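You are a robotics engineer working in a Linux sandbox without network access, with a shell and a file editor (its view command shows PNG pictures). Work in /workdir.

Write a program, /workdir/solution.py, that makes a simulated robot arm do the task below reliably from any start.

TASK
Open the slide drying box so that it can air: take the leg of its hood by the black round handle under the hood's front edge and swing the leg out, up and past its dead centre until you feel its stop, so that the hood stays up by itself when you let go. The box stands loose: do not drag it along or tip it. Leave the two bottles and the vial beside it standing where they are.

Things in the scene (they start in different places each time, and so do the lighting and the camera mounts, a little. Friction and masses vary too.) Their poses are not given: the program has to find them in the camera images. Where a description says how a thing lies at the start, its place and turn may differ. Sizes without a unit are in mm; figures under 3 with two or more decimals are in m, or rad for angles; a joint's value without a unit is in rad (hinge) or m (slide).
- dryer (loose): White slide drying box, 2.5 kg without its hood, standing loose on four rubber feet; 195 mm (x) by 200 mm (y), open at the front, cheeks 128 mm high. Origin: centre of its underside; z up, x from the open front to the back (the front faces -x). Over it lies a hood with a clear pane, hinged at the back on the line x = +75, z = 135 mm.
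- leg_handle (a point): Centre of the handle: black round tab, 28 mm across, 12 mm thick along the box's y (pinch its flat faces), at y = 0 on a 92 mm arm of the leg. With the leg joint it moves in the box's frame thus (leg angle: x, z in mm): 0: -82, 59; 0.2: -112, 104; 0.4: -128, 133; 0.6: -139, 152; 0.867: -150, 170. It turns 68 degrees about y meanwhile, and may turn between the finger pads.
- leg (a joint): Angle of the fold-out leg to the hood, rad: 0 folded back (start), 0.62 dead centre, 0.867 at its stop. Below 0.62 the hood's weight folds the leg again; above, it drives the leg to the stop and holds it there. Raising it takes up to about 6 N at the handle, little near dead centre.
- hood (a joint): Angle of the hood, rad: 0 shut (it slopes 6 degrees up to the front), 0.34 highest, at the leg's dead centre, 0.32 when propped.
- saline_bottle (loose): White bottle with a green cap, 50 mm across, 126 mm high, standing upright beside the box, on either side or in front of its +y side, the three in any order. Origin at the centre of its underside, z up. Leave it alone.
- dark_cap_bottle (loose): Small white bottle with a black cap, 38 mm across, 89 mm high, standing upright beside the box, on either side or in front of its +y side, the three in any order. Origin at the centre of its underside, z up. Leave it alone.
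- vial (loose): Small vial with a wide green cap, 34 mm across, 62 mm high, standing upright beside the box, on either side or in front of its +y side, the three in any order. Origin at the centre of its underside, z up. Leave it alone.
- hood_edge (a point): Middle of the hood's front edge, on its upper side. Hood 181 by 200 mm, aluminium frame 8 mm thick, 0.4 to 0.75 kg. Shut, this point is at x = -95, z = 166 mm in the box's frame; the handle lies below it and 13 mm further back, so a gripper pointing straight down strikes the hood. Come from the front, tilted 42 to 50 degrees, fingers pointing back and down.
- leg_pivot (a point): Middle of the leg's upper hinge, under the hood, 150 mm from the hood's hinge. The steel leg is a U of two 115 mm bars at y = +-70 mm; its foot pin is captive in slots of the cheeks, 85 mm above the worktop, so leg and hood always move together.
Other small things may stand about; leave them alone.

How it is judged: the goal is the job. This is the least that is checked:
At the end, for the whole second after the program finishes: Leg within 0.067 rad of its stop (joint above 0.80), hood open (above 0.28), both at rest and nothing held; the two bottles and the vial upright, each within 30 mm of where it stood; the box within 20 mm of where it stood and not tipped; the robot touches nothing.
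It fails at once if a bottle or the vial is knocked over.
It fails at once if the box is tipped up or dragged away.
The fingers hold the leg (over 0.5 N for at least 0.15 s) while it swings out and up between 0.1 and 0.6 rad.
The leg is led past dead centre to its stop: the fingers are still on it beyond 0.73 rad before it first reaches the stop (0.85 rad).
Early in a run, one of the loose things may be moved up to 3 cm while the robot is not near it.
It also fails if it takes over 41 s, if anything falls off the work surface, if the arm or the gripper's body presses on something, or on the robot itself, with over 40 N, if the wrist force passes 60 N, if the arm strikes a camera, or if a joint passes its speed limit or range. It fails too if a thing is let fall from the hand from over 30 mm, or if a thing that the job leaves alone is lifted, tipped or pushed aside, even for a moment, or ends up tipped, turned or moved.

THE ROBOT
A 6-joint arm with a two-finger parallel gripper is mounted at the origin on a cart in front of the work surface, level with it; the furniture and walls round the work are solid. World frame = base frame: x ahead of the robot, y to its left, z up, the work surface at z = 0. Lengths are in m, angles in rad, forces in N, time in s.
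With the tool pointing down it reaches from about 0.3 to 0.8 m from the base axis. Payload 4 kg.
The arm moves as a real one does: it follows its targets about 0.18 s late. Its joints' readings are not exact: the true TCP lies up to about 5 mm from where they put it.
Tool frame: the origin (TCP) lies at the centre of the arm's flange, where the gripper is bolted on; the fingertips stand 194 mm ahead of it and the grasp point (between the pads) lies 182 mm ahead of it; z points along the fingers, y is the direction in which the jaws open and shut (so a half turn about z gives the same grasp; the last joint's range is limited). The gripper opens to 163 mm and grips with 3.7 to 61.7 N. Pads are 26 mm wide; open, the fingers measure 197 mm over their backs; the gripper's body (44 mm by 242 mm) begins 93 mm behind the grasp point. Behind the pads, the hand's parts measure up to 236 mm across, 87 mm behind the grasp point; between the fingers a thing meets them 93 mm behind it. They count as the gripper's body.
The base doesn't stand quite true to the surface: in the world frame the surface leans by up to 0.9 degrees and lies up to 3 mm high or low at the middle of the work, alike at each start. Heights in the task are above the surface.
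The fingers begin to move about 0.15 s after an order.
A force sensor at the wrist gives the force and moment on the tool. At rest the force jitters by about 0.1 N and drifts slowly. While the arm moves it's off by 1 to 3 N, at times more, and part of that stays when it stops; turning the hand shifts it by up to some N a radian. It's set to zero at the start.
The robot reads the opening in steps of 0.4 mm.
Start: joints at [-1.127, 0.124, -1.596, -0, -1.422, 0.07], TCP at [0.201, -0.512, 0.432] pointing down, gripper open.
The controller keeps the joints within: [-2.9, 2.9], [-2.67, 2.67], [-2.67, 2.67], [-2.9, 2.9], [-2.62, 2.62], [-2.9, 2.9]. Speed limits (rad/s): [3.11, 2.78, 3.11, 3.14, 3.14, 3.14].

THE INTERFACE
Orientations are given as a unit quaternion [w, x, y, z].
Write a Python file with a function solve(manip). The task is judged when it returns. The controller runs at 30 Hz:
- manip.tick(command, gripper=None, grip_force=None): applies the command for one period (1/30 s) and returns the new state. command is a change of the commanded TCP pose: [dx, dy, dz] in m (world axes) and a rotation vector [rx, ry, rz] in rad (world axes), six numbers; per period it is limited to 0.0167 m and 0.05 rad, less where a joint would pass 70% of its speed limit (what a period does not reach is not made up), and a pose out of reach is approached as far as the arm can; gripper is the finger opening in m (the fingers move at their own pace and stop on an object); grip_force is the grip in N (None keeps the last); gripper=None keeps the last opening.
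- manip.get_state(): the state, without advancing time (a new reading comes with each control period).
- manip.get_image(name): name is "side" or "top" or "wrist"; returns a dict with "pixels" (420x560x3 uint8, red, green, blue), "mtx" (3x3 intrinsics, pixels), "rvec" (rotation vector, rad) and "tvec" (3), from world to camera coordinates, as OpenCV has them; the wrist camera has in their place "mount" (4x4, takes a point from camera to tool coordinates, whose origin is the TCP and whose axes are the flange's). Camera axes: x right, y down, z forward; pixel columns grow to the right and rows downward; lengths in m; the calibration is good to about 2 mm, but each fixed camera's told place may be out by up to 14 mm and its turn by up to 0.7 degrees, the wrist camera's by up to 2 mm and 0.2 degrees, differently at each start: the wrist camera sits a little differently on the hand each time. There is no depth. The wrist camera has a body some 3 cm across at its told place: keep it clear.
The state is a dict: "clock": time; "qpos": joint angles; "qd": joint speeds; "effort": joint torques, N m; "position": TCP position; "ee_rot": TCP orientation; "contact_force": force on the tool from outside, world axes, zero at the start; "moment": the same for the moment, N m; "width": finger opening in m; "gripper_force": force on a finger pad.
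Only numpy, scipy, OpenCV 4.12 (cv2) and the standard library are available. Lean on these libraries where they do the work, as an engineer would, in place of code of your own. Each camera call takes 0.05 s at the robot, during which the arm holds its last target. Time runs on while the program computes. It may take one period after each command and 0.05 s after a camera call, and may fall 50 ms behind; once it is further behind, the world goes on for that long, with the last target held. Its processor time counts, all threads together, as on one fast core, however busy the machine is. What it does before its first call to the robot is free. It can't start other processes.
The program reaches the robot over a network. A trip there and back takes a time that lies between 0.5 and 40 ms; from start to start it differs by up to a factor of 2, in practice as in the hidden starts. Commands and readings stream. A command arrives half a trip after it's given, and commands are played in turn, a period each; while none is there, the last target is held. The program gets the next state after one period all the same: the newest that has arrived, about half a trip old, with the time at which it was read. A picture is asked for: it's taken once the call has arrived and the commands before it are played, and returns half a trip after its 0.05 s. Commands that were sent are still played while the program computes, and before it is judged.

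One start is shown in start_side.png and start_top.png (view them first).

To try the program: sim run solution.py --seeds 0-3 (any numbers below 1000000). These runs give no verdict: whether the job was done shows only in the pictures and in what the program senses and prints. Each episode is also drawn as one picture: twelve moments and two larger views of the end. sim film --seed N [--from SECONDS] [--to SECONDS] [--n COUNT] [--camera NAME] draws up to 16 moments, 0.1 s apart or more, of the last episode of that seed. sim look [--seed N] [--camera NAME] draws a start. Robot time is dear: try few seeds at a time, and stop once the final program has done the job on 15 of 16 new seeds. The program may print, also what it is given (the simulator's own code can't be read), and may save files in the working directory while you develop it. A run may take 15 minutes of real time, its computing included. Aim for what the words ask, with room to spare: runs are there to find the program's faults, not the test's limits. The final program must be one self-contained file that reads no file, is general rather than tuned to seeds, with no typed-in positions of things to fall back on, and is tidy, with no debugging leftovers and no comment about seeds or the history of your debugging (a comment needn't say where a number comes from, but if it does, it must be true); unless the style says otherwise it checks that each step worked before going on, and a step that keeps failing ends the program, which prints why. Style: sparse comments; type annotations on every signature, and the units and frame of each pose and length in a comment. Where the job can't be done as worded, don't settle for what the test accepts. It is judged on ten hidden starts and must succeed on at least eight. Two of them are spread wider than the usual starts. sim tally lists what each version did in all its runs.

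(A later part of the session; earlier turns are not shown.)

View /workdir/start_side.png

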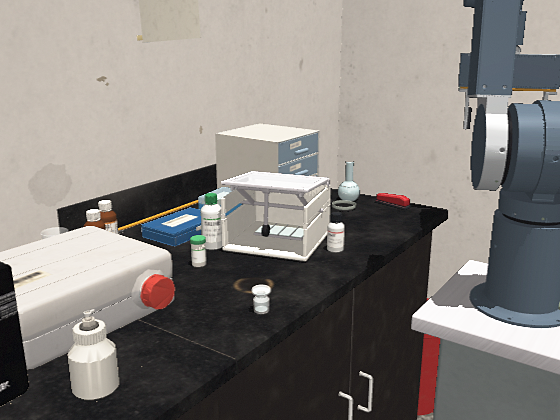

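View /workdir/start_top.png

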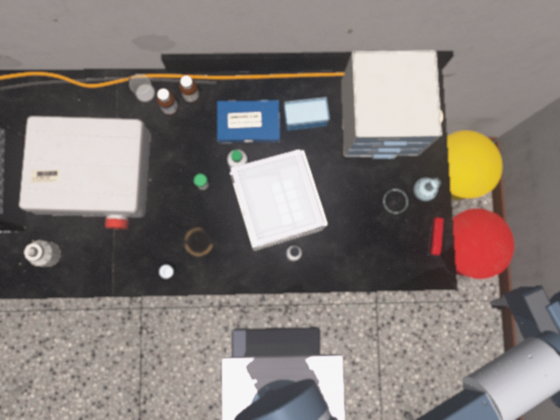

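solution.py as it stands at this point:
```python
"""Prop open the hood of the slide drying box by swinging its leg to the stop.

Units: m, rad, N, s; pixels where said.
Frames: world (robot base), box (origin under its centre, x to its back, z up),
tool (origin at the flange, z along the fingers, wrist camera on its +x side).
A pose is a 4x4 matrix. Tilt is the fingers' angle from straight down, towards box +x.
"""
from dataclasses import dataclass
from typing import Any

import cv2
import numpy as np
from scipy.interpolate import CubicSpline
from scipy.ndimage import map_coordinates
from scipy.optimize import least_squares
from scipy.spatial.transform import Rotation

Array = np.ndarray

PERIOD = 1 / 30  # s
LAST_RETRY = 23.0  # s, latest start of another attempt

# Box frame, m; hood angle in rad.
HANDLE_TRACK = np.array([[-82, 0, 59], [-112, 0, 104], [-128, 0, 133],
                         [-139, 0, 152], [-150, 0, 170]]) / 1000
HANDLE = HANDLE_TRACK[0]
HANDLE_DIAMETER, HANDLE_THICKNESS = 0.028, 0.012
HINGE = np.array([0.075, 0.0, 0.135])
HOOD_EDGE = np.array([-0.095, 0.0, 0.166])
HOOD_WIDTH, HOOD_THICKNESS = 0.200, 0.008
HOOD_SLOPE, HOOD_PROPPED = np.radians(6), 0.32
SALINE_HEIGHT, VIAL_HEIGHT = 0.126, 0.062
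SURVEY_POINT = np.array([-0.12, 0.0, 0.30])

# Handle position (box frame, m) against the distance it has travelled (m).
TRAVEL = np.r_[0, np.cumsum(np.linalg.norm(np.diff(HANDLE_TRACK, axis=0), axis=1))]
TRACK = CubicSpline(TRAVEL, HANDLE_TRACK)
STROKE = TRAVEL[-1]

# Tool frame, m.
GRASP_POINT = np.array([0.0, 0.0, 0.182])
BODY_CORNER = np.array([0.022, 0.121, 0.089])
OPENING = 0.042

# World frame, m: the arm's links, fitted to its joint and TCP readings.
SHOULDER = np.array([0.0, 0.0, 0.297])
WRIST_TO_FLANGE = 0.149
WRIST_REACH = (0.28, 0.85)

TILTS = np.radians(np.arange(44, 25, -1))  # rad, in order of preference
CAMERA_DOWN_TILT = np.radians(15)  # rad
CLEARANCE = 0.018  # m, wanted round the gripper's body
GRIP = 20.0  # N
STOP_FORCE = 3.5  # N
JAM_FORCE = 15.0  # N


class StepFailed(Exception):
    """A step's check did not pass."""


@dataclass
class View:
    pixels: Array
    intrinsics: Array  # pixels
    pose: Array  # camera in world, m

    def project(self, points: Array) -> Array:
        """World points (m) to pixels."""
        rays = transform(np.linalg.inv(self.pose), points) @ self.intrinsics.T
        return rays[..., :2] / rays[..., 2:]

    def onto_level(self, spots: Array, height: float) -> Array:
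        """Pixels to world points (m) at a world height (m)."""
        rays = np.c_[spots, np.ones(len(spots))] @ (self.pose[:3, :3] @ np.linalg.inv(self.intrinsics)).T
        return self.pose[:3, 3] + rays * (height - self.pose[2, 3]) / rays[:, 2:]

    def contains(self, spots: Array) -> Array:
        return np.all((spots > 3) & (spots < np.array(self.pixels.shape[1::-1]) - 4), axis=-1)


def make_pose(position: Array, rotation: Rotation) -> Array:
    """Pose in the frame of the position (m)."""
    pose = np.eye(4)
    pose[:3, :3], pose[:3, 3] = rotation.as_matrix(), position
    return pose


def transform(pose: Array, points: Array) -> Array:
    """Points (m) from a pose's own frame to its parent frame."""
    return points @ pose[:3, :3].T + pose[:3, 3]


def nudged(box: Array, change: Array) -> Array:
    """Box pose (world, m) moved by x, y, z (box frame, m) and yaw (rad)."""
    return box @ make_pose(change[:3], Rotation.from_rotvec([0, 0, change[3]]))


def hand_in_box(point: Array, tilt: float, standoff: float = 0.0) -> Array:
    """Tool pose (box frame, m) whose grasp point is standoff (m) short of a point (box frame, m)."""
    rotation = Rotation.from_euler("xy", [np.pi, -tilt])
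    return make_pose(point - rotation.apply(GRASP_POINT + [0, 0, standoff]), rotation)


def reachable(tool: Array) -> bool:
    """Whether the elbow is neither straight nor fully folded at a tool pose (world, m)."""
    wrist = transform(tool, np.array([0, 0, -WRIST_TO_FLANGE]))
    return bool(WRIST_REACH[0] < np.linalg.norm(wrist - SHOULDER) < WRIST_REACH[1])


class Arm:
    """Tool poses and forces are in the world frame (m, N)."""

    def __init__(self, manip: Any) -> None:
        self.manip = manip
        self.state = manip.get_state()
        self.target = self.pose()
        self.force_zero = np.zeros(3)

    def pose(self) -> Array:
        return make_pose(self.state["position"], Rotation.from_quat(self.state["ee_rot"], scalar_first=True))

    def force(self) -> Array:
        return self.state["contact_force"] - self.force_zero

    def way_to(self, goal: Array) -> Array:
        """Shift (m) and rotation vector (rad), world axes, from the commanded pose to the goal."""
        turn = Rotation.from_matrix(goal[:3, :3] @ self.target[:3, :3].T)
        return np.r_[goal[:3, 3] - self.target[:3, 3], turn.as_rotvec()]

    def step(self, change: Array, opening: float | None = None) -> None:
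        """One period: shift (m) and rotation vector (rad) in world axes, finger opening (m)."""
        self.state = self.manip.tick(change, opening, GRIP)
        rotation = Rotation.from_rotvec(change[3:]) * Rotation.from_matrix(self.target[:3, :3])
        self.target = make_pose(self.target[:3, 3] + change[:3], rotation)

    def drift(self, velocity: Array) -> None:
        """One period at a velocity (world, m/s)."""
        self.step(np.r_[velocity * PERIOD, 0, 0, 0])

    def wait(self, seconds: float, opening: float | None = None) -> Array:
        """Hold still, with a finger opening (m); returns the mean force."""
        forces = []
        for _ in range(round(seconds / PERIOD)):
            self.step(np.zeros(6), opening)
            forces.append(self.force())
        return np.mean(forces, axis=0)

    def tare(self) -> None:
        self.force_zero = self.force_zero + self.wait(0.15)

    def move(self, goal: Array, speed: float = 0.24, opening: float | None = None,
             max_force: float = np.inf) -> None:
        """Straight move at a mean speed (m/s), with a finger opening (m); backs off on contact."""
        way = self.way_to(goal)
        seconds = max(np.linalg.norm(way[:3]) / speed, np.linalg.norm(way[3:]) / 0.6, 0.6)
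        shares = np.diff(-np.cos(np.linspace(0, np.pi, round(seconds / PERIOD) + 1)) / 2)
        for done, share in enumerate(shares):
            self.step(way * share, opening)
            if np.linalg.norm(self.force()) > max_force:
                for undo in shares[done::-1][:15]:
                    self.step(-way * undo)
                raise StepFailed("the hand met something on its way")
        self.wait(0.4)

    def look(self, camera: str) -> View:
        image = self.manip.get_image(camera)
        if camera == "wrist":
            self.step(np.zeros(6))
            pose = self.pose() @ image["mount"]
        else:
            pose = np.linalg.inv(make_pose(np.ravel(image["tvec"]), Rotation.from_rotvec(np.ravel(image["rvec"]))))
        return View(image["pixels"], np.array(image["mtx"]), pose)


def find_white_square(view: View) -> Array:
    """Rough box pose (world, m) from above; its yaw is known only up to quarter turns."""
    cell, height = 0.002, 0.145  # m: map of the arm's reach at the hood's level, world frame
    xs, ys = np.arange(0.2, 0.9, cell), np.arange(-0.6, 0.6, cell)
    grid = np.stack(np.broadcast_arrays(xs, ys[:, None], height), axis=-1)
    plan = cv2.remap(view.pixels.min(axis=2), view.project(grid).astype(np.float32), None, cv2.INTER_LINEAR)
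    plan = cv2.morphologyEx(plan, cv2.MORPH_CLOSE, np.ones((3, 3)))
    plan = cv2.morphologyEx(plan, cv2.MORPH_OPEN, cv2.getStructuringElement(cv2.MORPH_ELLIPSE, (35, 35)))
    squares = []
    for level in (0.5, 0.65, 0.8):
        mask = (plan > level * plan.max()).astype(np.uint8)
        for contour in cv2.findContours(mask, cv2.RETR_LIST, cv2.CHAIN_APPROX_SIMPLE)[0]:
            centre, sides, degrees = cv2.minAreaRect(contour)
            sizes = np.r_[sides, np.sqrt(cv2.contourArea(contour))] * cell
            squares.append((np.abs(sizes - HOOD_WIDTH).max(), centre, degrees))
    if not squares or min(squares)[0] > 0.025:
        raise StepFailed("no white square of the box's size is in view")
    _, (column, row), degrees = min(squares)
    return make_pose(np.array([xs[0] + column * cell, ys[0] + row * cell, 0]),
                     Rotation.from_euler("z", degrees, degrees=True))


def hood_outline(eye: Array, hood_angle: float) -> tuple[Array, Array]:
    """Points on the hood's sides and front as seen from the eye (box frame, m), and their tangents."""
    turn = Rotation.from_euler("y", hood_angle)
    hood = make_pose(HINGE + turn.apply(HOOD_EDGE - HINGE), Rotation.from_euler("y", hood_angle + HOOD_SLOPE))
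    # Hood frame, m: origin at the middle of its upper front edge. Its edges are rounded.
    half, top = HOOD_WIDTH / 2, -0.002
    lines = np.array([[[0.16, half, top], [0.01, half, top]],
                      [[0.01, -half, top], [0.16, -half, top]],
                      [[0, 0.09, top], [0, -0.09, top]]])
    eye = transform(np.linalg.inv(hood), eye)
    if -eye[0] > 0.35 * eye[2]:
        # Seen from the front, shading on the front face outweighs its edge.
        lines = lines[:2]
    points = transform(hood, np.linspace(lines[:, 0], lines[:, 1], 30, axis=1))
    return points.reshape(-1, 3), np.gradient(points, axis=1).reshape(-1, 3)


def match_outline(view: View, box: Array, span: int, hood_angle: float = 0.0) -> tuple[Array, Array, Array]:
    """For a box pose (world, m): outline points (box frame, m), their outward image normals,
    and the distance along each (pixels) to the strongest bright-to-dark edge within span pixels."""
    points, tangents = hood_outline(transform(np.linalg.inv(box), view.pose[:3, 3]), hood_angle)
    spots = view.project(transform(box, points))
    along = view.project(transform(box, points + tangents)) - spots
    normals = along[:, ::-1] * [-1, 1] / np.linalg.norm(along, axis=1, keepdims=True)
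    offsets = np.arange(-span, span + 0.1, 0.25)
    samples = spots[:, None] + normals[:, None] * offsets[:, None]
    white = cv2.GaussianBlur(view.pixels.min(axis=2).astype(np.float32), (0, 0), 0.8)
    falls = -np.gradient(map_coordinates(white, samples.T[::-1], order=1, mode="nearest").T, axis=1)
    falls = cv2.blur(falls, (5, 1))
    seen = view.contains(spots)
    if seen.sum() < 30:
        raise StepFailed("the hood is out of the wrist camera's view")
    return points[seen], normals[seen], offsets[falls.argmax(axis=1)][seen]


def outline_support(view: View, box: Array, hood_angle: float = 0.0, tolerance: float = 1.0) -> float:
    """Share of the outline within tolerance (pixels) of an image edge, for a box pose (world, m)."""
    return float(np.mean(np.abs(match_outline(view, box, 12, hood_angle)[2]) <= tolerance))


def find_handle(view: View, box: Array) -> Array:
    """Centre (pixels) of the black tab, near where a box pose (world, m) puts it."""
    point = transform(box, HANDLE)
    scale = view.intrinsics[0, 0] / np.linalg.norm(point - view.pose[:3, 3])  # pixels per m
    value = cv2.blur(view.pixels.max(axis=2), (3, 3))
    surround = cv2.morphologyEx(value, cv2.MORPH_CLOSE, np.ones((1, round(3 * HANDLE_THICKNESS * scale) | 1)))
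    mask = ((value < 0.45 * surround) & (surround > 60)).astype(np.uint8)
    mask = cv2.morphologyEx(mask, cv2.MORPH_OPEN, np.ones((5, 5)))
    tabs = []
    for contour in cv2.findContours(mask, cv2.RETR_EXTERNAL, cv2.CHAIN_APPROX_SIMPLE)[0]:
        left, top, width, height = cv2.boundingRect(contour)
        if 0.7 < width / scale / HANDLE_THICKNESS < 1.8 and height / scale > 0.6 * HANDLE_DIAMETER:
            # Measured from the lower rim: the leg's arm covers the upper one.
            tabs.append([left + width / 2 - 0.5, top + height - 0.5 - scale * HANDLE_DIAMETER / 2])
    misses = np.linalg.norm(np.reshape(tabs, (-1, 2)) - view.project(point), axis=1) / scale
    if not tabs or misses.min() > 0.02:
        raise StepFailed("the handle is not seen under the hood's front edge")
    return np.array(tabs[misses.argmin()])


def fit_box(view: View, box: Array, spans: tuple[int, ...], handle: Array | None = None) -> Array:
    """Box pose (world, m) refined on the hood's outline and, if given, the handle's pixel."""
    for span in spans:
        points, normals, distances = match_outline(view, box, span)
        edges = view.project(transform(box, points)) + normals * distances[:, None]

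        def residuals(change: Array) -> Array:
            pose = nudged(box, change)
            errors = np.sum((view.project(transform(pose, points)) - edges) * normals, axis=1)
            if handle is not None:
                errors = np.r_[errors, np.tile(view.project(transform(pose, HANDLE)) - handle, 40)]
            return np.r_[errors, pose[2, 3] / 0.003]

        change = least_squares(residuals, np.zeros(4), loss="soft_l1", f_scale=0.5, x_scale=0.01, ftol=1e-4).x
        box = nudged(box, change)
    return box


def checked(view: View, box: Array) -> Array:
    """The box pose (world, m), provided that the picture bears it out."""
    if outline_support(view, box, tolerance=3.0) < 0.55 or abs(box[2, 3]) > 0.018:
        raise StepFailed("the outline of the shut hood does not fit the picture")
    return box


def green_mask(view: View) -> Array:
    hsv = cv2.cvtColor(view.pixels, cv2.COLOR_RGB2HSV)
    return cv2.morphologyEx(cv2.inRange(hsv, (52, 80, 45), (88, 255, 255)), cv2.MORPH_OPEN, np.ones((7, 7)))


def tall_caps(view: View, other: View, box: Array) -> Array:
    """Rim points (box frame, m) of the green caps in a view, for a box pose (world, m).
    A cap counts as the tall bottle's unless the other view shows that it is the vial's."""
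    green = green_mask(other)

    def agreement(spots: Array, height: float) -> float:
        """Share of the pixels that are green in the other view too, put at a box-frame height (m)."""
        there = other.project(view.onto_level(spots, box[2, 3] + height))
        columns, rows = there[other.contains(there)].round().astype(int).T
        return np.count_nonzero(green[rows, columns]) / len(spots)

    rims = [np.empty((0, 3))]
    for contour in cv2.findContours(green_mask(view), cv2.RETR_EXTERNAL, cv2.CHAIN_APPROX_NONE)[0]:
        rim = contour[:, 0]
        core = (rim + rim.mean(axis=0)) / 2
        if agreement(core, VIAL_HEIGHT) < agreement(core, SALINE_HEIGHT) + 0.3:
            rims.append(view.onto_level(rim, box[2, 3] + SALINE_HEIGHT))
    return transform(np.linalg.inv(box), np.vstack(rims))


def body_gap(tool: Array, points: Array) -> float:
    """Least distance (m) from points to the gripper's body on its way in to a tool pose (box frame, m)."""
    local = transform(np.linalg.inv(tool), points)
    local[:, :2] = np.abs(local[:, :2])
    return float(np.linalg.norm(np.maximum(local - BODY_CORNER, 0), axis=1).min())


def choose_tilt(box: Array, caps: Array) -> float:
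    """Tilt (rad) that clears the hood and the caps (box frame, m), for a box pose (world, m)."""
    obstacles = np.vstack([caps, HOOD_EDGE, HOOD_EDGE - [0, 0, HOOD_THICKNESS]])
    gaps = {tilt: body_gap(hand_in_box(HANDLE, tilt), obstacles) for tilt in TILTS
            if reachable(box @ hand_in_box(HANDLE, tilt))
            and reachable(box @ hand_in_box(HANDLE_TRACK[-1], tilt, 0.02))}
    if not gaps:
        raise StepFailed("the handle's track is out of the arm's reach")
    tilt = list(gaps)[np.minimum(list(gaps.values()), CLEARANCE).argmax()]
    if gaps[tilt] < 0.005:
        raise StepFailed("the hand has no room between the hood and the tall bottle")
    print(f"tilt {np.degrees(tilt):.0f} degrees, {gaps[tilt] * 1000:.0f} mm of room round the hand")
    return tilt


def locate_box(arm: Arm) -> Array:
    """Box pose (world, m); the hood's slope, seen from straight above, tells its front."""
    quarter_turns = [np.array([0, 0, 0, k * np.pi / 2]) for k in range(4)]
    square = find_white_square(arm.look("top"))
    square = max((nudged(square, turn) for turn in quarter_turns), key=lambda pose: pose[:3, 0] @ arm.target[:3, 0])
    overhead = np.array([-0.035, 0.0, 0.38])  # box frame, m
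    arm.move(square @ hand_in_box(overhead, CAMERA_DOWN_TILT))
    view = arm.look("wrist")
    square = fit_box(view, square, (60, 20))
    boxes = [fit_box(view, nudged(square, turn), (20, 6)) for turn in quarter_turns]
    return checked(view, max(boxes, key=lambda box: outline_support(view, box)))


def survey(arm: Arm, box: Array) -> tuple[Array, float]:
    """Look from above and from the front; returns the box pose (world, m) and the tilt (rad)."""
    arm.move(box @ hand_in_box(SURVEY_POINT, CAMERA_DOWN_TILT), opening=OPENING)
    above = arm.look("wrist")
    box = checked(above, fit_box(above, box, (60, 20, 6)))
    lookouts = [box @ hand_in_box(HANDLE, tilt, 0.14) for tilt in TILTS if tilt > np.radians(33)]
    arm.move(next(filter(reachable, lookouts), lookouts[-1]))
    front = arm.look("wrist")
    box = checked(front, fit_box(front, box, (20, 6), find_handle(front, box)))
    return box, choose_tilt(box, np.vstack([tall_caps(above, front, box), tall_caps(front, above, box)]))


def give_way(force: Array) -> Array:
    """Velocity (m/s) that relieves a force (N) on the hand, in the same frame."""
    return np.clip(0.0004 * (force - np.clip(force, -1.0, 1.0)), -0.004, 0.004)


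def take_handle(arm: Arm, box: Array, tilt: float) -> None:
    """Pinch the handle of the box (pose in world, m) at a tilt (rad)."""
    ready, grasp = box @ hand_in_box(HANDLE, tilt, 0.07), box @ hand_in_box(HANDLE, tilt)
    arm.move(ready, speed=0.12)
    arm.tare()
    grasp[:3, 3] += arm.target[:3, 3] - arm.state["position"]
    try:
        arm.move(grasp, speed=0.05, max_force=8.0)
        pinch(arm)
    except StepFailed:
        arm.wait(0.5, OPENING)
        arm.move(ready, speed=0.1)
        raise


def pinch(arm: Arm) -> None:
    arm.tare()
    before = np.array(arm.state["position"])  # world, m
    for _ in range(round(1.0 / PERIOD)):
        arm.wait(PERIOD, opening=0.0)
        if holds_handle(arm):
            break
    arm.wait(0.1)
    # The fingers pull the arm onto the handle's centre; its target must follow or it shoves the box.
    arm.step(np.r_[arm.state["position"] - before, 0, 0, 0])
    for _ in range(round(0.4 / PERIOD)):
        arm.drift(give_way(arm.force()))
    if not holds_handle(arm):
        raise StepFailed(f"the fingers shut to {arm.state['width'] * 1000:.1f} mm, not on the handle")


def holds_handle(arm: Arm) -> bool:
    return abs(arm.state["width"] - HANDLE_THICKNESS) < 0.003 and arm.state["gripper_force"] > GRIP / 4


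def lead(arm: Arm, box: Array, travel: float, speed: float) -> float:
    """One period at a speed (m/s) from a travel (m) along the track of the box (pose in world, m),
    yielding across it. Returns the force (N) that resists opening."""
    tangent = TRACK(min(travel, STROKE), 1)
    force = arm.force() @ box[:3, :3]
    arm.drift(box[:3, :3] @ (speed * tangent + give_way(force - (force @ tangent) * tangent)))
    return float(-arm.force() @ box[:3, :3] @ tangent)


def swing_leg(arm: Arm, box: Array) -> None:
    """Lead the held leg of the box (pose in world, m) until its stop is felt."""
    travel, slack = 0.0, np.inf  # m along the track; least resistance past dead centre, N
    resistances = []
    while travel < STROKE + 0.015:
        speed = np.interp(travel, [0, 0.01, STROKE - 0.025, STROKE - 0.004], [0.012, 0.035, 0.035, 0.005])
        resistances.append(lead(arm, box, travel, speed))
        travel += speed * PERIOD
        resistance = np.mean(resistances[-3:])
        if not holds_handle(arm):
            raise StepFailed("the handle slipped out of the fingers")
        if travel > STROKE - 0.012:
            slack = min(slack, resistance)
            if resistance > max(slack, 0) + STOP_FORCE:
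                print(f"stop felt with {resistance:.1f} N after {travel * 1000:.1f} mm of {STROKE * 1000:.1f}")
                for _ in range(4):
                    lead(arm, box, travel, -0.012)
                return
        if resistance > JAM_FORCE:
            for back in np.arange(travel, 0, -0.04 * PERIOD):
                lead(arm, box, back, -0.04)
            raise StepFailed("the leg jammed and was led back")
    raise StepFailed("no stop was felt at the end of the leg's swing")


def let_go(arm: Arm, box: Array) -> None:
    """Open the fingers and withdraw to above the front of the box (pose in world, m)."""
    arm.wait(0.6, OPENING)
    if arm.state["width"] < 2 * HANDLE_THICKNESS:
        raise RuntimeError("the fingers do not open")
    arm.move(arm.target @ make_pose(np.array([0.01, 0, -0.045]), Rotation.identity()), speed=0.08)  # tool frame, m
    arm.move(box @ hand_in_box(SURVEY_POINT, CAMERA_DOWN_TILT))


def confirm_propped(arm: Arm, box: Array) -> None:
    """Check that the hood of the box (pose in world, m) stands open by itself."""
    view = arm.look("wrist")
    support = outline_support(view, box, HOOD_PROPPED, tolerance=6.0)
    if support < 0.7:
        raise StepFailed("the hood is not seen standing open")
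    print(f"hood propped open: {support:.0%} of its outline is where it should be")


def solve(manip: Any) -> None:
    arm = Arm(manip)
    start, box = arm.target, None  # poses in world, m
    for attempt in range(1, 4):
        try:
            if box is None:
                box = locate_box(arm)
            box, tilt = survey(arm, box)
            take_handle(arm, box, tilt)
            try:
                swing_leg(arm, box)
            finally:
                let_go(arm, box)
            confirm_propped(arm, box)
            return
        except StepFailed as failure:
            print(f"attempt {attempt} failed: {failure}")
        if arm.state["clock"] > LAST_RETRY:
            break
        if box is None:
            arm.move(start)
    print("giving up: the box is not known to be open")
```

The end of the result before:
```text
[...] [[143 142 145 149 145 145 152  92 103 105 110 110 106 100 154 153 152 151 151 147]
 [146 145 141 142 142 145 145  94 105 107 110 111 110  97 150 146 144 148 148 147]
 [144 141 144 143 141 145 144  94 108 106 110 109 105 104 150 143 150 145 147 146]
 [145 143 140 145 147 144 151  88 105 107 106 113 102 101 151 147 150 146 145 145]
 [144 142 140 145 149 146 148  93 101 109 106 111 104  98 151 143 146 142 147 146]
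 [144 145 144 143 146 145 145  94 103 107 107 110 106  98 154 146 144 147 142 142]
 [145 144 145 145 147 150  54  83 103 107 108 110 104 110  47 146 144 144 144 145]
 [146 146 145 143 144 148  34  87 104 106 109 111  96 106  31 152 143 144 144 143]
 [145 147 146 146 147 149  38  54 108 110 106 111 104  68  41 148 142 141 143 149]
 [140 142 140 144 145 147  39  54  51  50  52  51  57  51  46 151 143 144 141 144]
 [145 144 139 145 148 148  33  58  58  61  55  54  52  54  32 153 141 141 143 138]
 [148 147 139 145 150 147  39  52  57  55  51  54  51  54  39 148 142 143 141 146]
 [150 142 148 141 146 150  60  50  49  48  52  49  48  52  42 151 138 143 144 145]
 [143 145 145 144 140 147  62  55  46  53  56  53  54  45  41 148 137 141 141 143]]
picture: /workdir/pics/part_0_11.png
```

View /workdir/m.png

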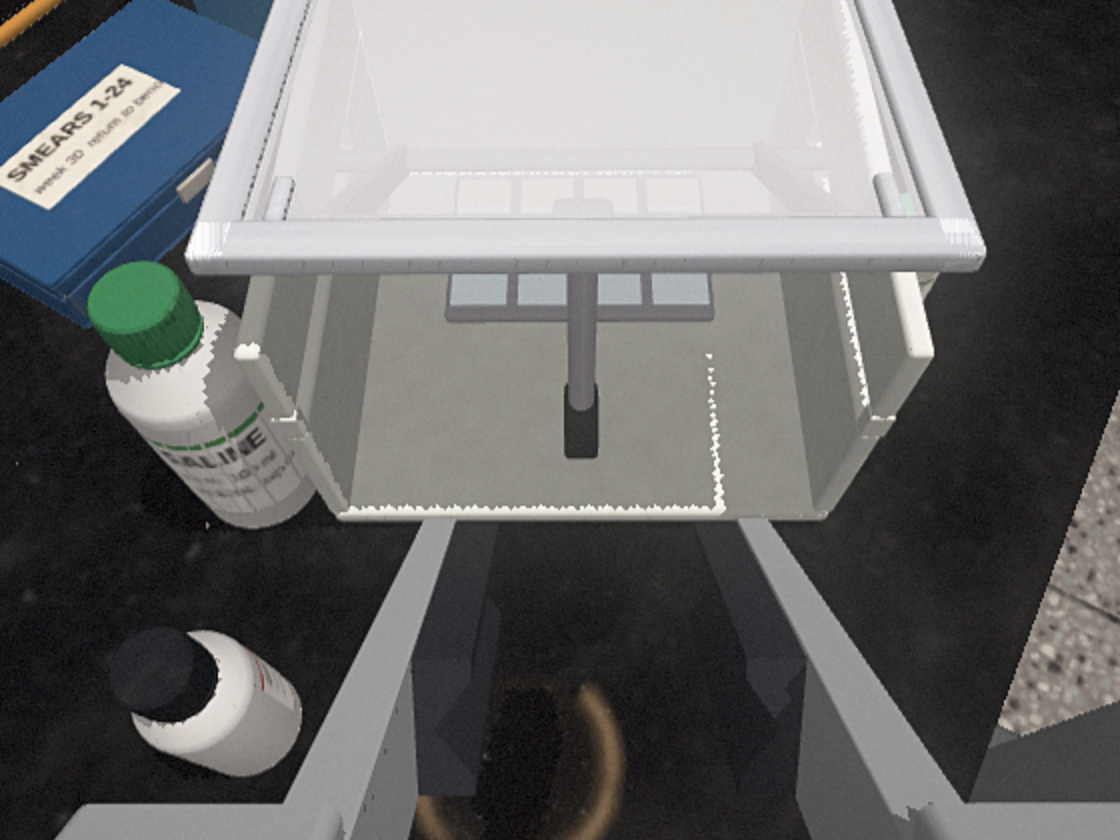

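```bash
cd /workdir; python3 - <<'E'
s=open('solution.py').read()
a=s.index("    value = cv2.blur(view.pixels.max");b=s.index("def fit_box")
s=s[:a]+'''    width, radius = round(HANDLE_THICKNESS * scale), round(HANDLE_DIAMETER / 2 * scale)  # pixels
    brightness = np.log(view.pixels.max(axis=2).astype(np.float32) + 20)
    # Only the tab's lower half is matched: the leg's arm covers the upper one.
    rim = 3  # pixels
    means = []
    for part in (np.s_[:-rim, rim:-rim], np.s_[:-rim, :rim], np.s_[:-rim, -rim:], np.s_[-rim:, rim:-rim]):
        kernel = np.zeros((radius + rim, width + 2 * rim), np.float32)
        kernel[part] = 1
        means.append(cv2.matchTemplate(brightness, kernel / kernel.sum(), cv2.TM_CCORR))
    contrast = np.min(means[1:], axis=0) - means[0]
    rows, columns = np.indices(contrast.shape)
    centres = np.dstack([columns + rim + width / 2, rows]) - 0.5
    near = np.linalg.norm(centres - view.project(point), axis=2) < 0.025 * scale
    if contrast[near].max(initial=0) < 0.45:
        raise StepFailed("the handle is not seen under the hood's front edge")
    return centres[near][contrast[near].argmax()]


'''+s[b:]
a=s.index("    before = np.array(arm.state");b=s.index("    if not holds_handle(arm):\n        raise StepFailed(f\"the fingers shut")
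s=s[:a]+'''    for _ in range(round(1.0 / PERIOD)):
        arm.wait(PERIOD, opening=0.0)
        if holds_handle(arm):
            break
    arm.wait(0.2)
'''+s[b:]
s=s.replace('''        speed = np.interp(travel, [0, 0.01, STROKE - 0.025, STROKE - 0.004], [0.012, 0.035, 0.035, 0.005])
''','''        speed = np.interp(travel, [0, 0.015, STROKE - 0.02, STROKE - 0.002], [0.008, 0.035, 0.035, 0.003])
''')
s=s.replace('''                for _ in range(4):
                    lead(arm, box, travel, -0.012)
''','''                lead(arm, box, travel, -0.0015 / PERIOD)  # unload the stop
''')
s=s.replace("LAST_RETRY = 23.0","LAST_RETRY = 21.5")
open('solution.py','w').write(s)
E
cat > off3.py <<'E'
import pickle,glob,os
src=open('solution.py').read().replace("    if contrast[near].max(initial","    far=np.linalg.norm(centres-centres[near][contrast[near].argmax()],axis=2)>8;print('con %.2f %.2f'%(contrast[near].max(),contrast[near&far].max()),end=' ')\n    if contrast[near].max(initial")
exec(src)
for f in sorted(glob.glob('data/r_*'),key=os.path.getmtime):
    L,I,B=pickle.load(open(f,'rb'));v=View(*I[3][:3])
    print(f,(find_handle(v,B[0])-v.project(transform(B[0],HANDLE))).round(1),end=' ')
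    v=View(*I[1][:3]);print([round(outline_support(v,fit_box(v,nudged(B[0],np.array([0,0,0,k*np.pi/2])),(20,6))),2) for k in range(4)])
E
python3 off3.py
```

View /workdir/pics/part_0_11.png

```text
con 1.13 0.72 data/r_40801.pkl [-0.1 -1.3] [0.93, 0.72, 0.52, 0.72]
con 1.71 0.84 data/r_91215.pkl [-1.  -1.4] [0.98, 0.78, 0.5, 0.76]
con 0.78 0.45 data/r_14868.pkl [ 0.2 -1.2] [0.96, 0.79, 0.49, 0.73]
con 1.25 0.70 data/r_64159.pkl [-1.2 -0.5] [0.96, 0.78, 0.49, 0.71]
con 0.81 0.47 data/r_64193.pkl [ 0.7 -0.8] [0.97, 0.73, 0.48, 0.78]
```

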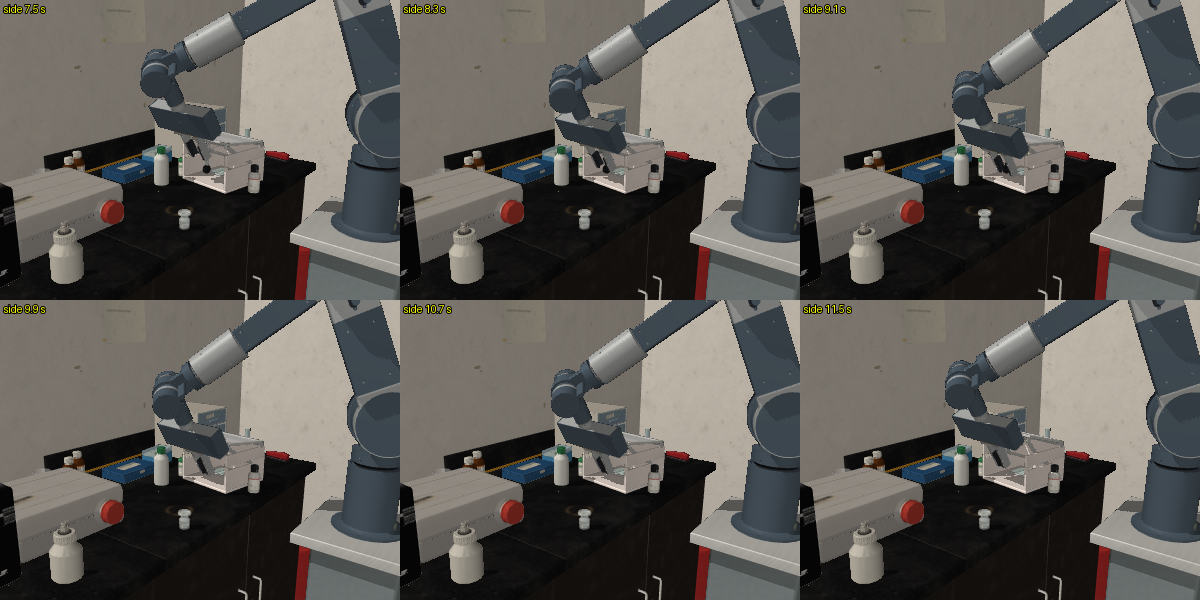

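```bash
cd /workdir; mkdir -p tops; for s in $(seq 0 79); do p=$(sim look --seed $s --camera top | awk '{print $2}'); cp $p tops/$s.png; done; cat > off4.py <<'E'
from solution import *
import pickle,glob
rng=np.random.default_rng(0)
for f in glob.glob('data/r_*'):
    L,I,B=pickle.load(open(f,'rb'));v=View(*I[1][:3]);v2=View(*I[2][:3])
    print([round(outline_support(v,fit_box(v,nudged(B[0],np.array([0,0,0,k*np.pi/2])),(20,6)),tolerance=.5),2) for k in range(4)],end=' ')
    bad=[0,0]
    for k in range(20):
        a=rng.uniform(0,7);sq=nudged(B[0],np.array([.048*np.cos(a),.048*np.sin(a),-.004,rng.uniform(-.15,.15)+(k%4)*np.pi/2]))
        sq=fit_box(v,sq,(60,20));b=max([fit_box(v,nudged(sq,np.array([0,0,0,k*np.pi/2])),(20,6)) for k in range(4)],key=lambda b:outline_support(v,b,tolerance=.5))
        bad[0]+=np.abs(b-B[0]).max()>.005
        b=fit_box(v2,nudged(B[0],np.array([.03*np.cos(a),.03*np.sin(a),0,rng.uniform(-.1,.1)])),(60,20,6));bad[1]+=np.abs(b-B[1]).max()>.005
    print(bad)
K,T=I[0][1:3];O=[];res=[]
for s in range(80):
    p=cv2.imread(f'tops/{s}.png');v=View(p[...,::-1],K,T)
    try:
        b=find_white_square(v);res.append([s,*b[:2,3],(np.degrees(np.arctan2(b[1,0],b[0,0]))+35)%90-125])
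        cv2.polylines(p,[v.project(transform(b,np.array([[1,1,1.45],[1,-1,1.45],[-1,-1,1.45],[-1,1,1.45]])*.1)).round().astype(np.int32)],True,(0,0,255))
    except StepFailed as e: print(s,e)
    p=p[100:310,160:380].copy();cv2.putText(p,str(s),(2,15),0,.5,(0,255,255));O.append(p)
cv2.imwrite('m.png',np.vstack([np.hstack(O[i*10:i*10+10]) for i in range(8)]))
res=np.array(res);np.set_printoptions(suppress=True,precision=3)
for c in (1,2,3): o=res[res[:,c].argsort()];print(o[:3],o[-3:])
E
python3 off4.py
```

View /workdir/m.png

```text
[0.92, 0.6, 0.41, 0.67] [np.int64(0), np.int64(0)]
[0.96, 0.64, 0.4, 0.66] [np.int64(0), np.int64(0)]
[0.96, 0.57, 0.42, 0.72] [np.int64(1), np.int64(0)]
[0.96, 0.56, 0.44, 0.64] [np.int64(10), np.int64(0)]
[0.98, 0.7, 0.42, 0.69] [np.int64(0), np.int64(0)]
[[ 68.      0.47   -0.041 -86.424]
 [ 26.      0.473   0.051 -54.782]
 [ 33.      0.481  -0.129 -87.51 ]] [[ 17.      0.588  -0.077 -72.897]
 [  1.      0.596  -0.01  -72.897]
 [ 48.      0.803  -0.286 -87.917]]
[[ 48.      0.803  -0.286 -87.917]
 [ 46.      0.523  -0.147 -73.072]
 [ 38.      0.526  -0.14  -98.366]] [[ 23.      0.57    0.095 -73.413]
 [ 12.      0.547   0.102 -99.462]
 [ 15.      0.501   0.103 -88.091]]
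[[  40.       0.507   -0.052 -110.376]
 [  16.       0.536   -0.066 -102.381]
 [  77.       0.526   -0.114 -100.784]] [[ 26.      0.473   0.051 -54.782]
 [ 73.      0.498  -0.047 -54.638]
 [ 60.      0.552   0.034 -38.66 ]]
```

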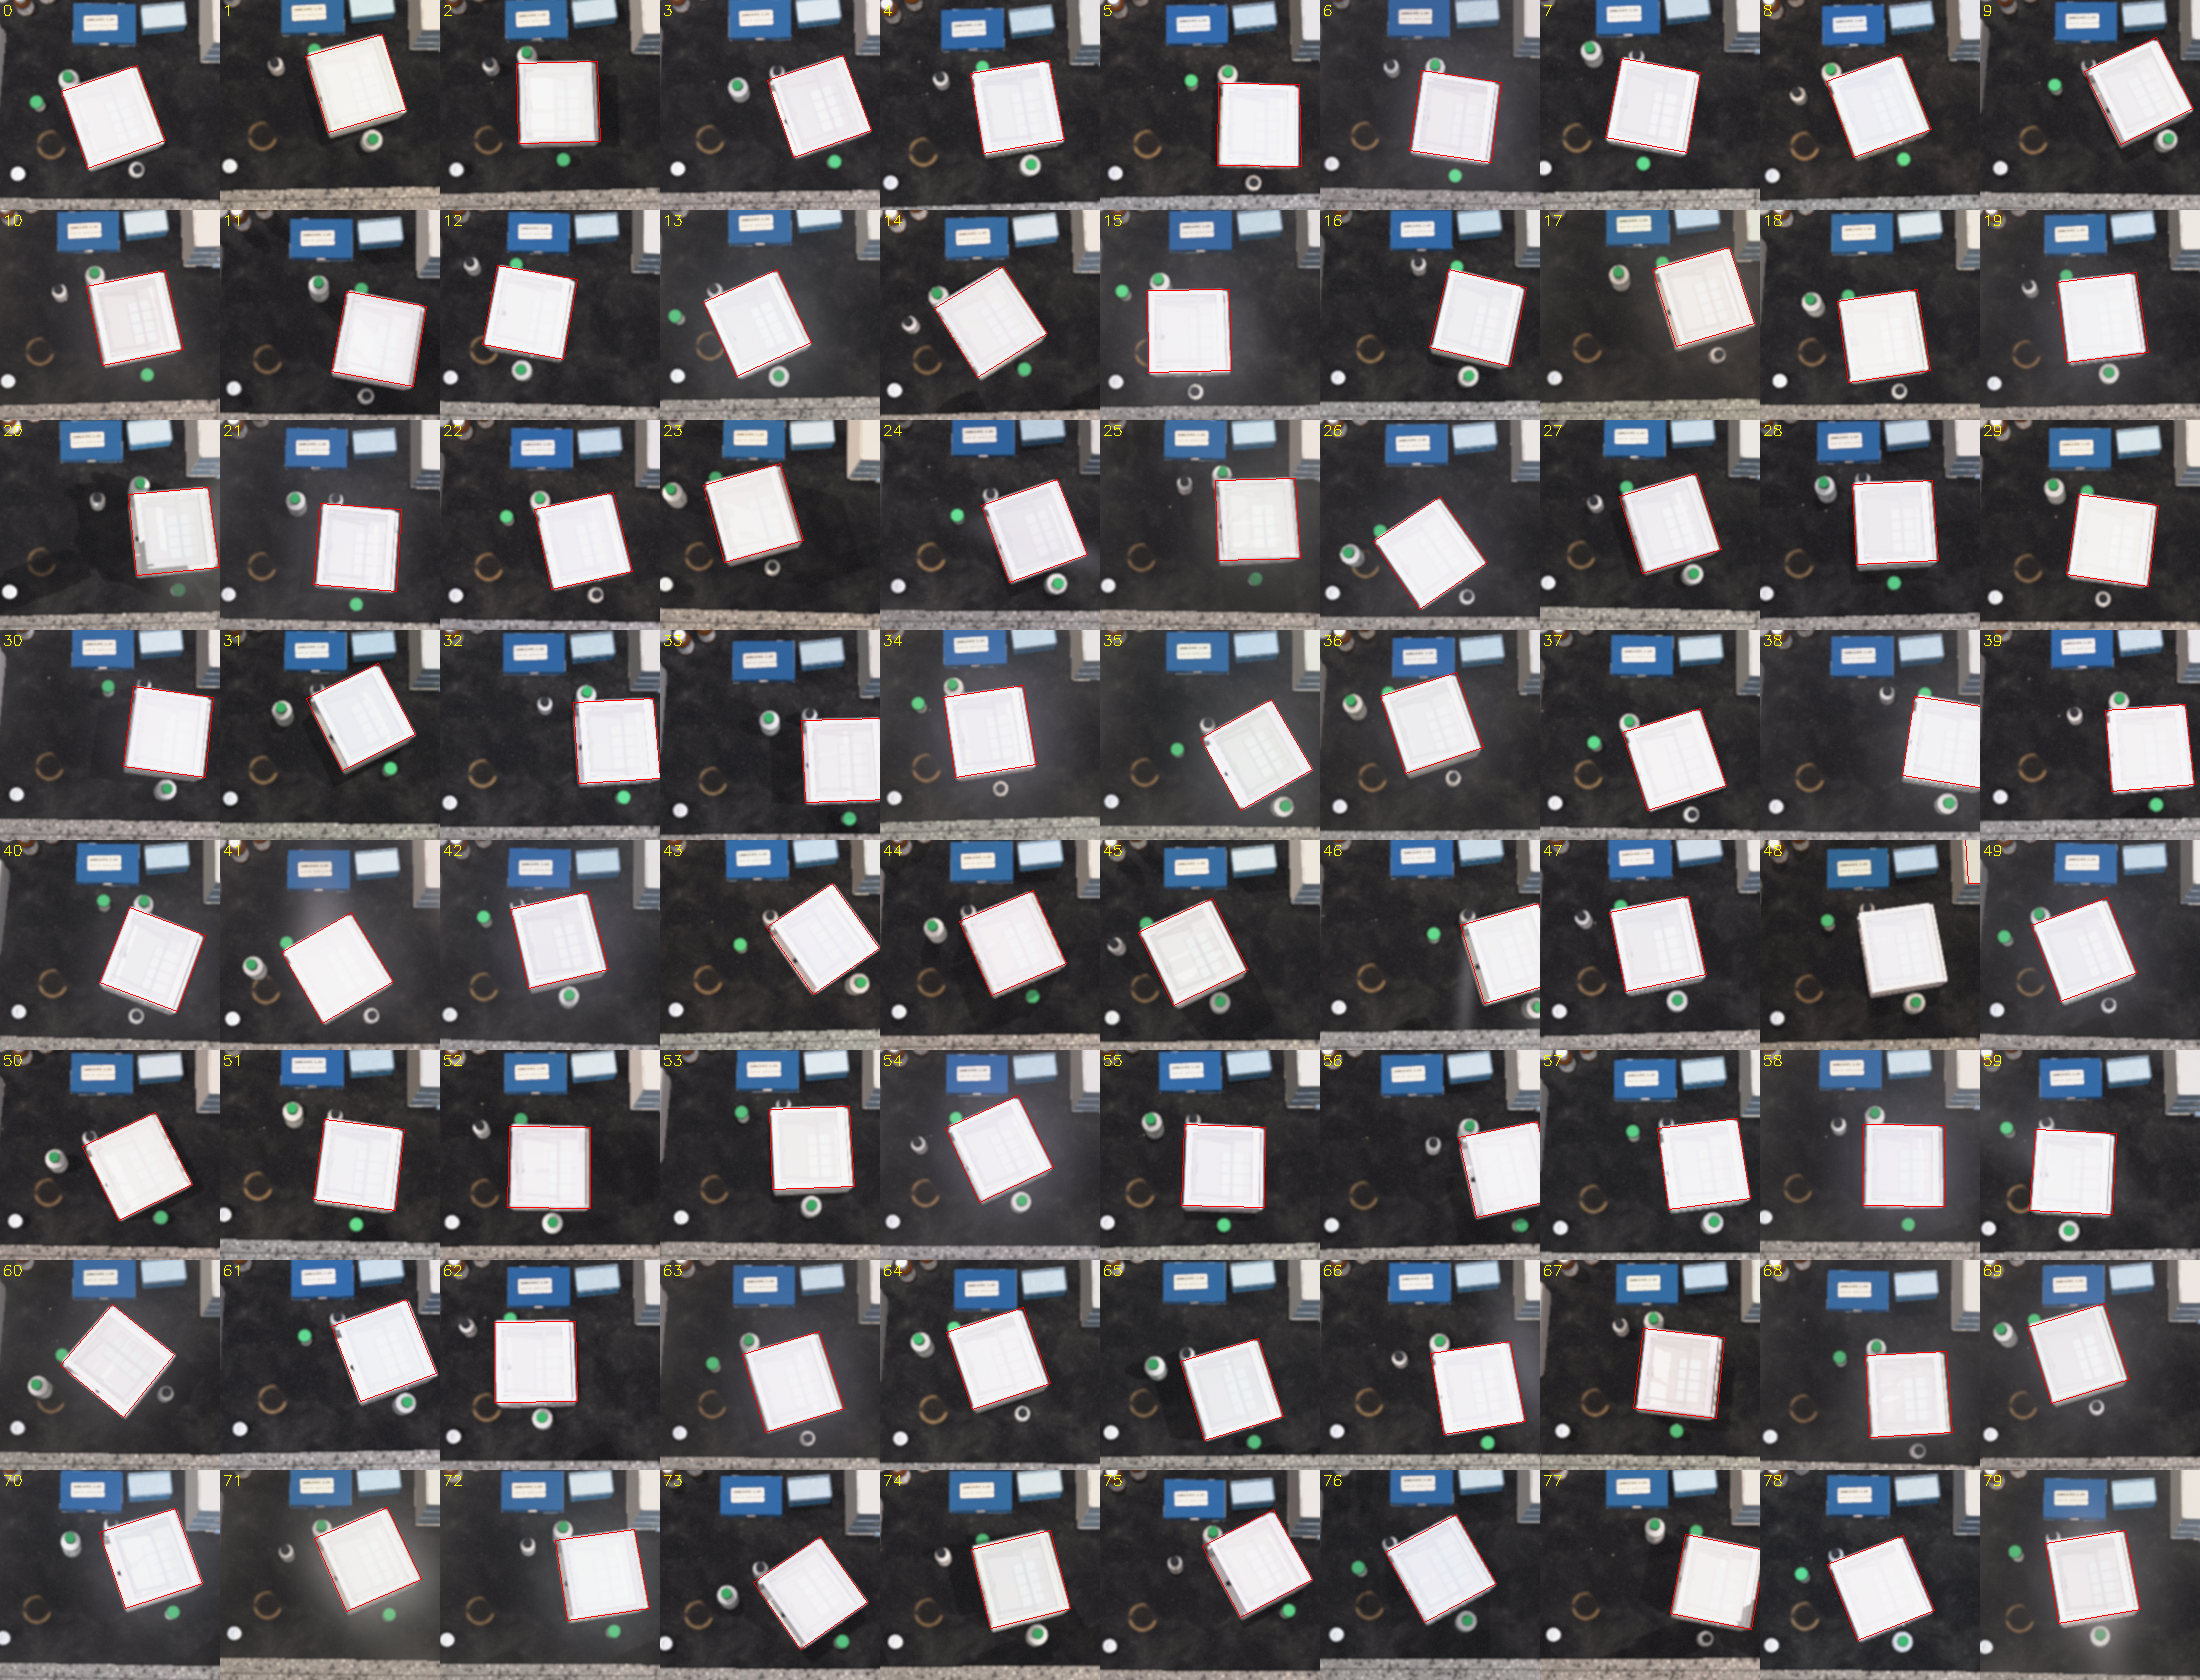

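```bash
cd /workdir; python3 - <<'E'
s=open('solution.py').read()
s=s.replace("# m: map of the arm's reach at the hood's level, world frame","# m: a plan at the hood's level, world frame")
s=s.replace("np.arange(0.2, 0.9, cell), np.arange(-0.6, 0.6, cell)","np.arange(0.1, 1.0, cell), np.arange(-0.9, 0.9, cell)")
s=s.replace('''            squares.append((np.abs(sizes - HOOD_WIDTH).max(), centre, degrees))
''','''            x, y = grid[0, 0, :2] + np.array(centre) * cell
            if TOOL_REACH[0] < np.hypot(x, y) < TOOL_REACH[1]:
                squares.append((np.abs(sizes - HOOD_WIDTH).max(), x, y, degrees))
''')
s=s.replace('''    _, (column, row), degrees = min(squares)
    return make_pose(np.array([xs[0] + column * cell, ys[0] + row * cell, 0]),
                     Rotation.from_euler("z", degrees, degrees=True))''','''    _, x, y, degrees = min(squares)
    return make_pose(np.array([x, y, 0]), Rotation.from_euler("z", degrees, degrees=True))''')
s=s.replace("WRIST_REACH = (0.28, 0.85)\n","\nWRIST_REACH = (0.28, 0.85)  # m from the shoulder\nTOOL_REACH = (0.3, 0.8)  # m from the base axis\n")
s=s.replace("    square = fit_box(view, square, (60, 20))\n","    square = find_white_square(view)\n")
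s=s.replace("(20, 6)) for turn in","(25, 10, 5)) for turn in").replace("key=lambda box: outline_support(view, box))","key=lambda box: outline_support(view, box, tolerance=0.5))")
open('solution.py','w').write(s)
s=open('off4.py').read()
a=s.index("    print([round");b=s.index("K,T=")
s=s[:a]+"""    sq=find_white_square(v);print(((sq-B[0])[:2,3]*1e3).round(1),[round(outline_support(v,fit_box(v,nudged(sq,np.array([0,0,0,k*np.pi/2])),(25,10,5)),tolerance=.5),2) for k in range(4)])
"""+s[b:]
s=s.replace("from solution import *","SC=[];exec(open('solution.py').read().replace('    _, x, y, degrees = min(squares)','    e, x, y, degrees = min(squares);SC.append([e,min([q[0] for q in squares if np.hypot(q[1]-x,q[2]-y)>.05]+[1])])'))")+"\nSC=np.array(SC);print(SC[:5],SC[:,0].max(),SC[:,1].min())"
open('off4.py','w').write(s)
E
python3 off4.py; cat solution.py wrap.txt > dev.py; sim run dev.py --seeds 14,60,73,12,40,20
```

```text
[1.9 5.3] [0.59, 0.46, 0.68, 0.92]
[1.5 3.7] [0.41, 0.67, 0.96, 0.64]
[-4.4  2.5] [0.56, 0.42, 0.72, 0.96]
[-2.8  3.3] [0.64, 0.43, 0.67, 0.96]
[1.  4.3] [0.42, 0.71, 0.98, 0.7]
[[ 68.      0.47   -0.041 -86.424]
 [ 26.      0.473   0.051 -54.462]
 [ 33.      0.482  -0.129 -87.51 ]] [[ 17.      0.588  -0.077 -73.072]
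 [ 31.      0.588  -0.022 -62.65 ]
 [  1.      0.596  -0.01  -72.897]]
[[ 46.      0.523  -0.147 -73.072]
 [ 38.      0.526  -0.14  -98.531]
 [ 56.      0.509  -0.135 -77.276]] [[ 23.      0.57    0.095 -73.413]
 [ 12.      0.547   0.102 -99.462]
 [ 15.      0.501   0.103 -88.091]]
[[  40.       0.507   -0.052 -110.323]
 [  16.       0.536   -0.066 -102.381]
 [  77.       0.526   -0.114 -100.784]] [[ 26.      0.473   0.051 -54.462]
 [ 73.      0.498  -0.046 -54.462]
 [ 60.      0.552   0.034 -38.66 ]]
[[0.014 0.121]
 [0.011 0.107]
 [0.015 1.   ]
 [0.012 1.   ]
 [0.008 1.   ]] 0.014905349731445305 0.02701933288574218
seed 14: ran (20.95 s, 0.21 s of it while the program computed)
  peaks (forces smoothed over 0.04 s; joint_speed as a share of its limit): {'wrist_N': 14.76, 'joint_speed': 0.32}
  printed:
    box 3.6 [537.1  43.2   3.2] -58.7 0.96 0.96
    box 4.8 [537.1  42.9   3.2] -58.77 0.93 0.93
    box 6.3 [537.2  42.4   3.6] -58.9 0.98 0.98
    tilt 44 degrees, 32 mm of room round the hand
    stop felt with 7.8 N after 133.3 mm of 130.3
    hood propped open: 98% of its outline is where it should be
    /workdir/data/r_14868.pkl
seed 60: ran (20.21 s, 0.21 s of it while the program computed)
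  peaks (forces smoothed over 0.04 s; joint_speed as a share of its limit): {'wrist_N': 11.96, 'joint_speed': 0.43}
  printed:
    box 3.4 [546.9  29.8   3.9] -38.86 0.98 0.98
    box 4.7 [546.5  29.6   3.1] -38.91 0.96 0.98
    box 6.2 [546.7  29.1   4.9] -38.72 0.95 0.97
    tilt 29 degrees, 15 mm of room round the hand
    stop felt with 7.7 N after 131.5 mm of 130.3
    hood propped open: 100% of its outline is where it should be
    /workdir/data/r_41381.pkl
seed 73: ran (20.0 s, 0.25 s of it while the program computed)
  peaks (forces smoothed over 0.04 s; joint_speed as a share of its limit): {'wrist_N': 13.65, 'joint_speed': 0.42}
  printed:
    box 3.0 [505.8 -82.9   5.1] -54.77 1.0 1.0
    box 4.3 [505.4 -83.3   4.5] -54.87 0.96 0.98
    box 5.8 [504.9 -83.4   5.7] -54.64 1.0 1.0
    tilt 30 degrees, 16 mm of room round the hand
    stop felt with 7.3 N after 132.2 mm of 130.3
    hood propped open: 100% of its outline is where it should be
    /workdir/data/r_17107.pkl
seed 12: ran (21.18 s, 0.12 s of it while the program computed)
  peaks (forces smoothed over 0.04 s; joint_speed as a share of its limit): {'wrist_N': 10.35, 'joint_speed': 0.37}
  printed:
    box 3.9 [542.9  88.3   5. ] -98.21 1.0 1.0
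    box 5.2 [543.1  87.9   4.9] -98.32 0.98 0.99
    box 6.7 [543.3  89.    5.6] -98.06 0.93 0.98
    tilt 44 degrees, 40 mm of room round the hand
    stop felt with 6.3 N after 133.0 mm of 130.3
    hood propped open: 100% of its outline is where it should be
    /workdir/data/r_50130.pkl
seed 40: ran (20.62 s, 0.16 s of it while the program computed)
  peaks (forces smoothed over 0.04 s; joint_speed as a share of its limit): {'wrist_N': 10.62, 'joint_speed': 0.41}
  printed:
    box 3.2 [508.8 -41.8   2.6] -109.53 0.92 0.92
    box 4.5 [509.1 -42.2   2.7] -109.61 0.9 0.93
    box 6.0 [509.1 -43.4   3.4] -109.37 1.0 1.0
    tilt 44 degrees, 35 mm of room round the hand
    stop felt with 7.0 N after 133.4 mm of 130.3
    hood propped open: 100% of its outline is where it should be
    /workdir/data/r_53190.pkl
seed 20: ran (20.14 s, 0.17 s of it while the program computed)
  peaks (forces smoothed over 0.04 s; joint_speed as a share of its limit): {'wrist_N': 12.98, 'joint_speed': 0.33}
  printed:
    box 2.9 [ 516.4 -128.6    5.2] -85.21 1.0 1.0
    box 4.2 [ 516.4 -128.8    4.5] -85.28 0.93 0.99
    box 5.7 [ 516.6 -128.5    5.5] -85.49 1.0 1.0
    tilt 44 degrees, 36 mm of room round the hand
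    stop felt with 6.8 N after 132.9 mm of 130.3
    hood propped open: 98% of its outline is where it should be
    /workdir/data/r_82171.pkl
seed 12 drawn, picture: /workdir/pics/film_15_12.png
seed 14 drawn, picture: /workdir/pics/film_15_14.png
seed 20 drawn, picture: /workdir/pics/film_15_20.png
seed 40 drawn, picture: /workdir/pics/film_15_40.png
seed 60 drawn, picture: /workdir/pics/film_15_60.png
seed 73 drawn, picture: /workdir/pics/film_15_73.png
6 run
```

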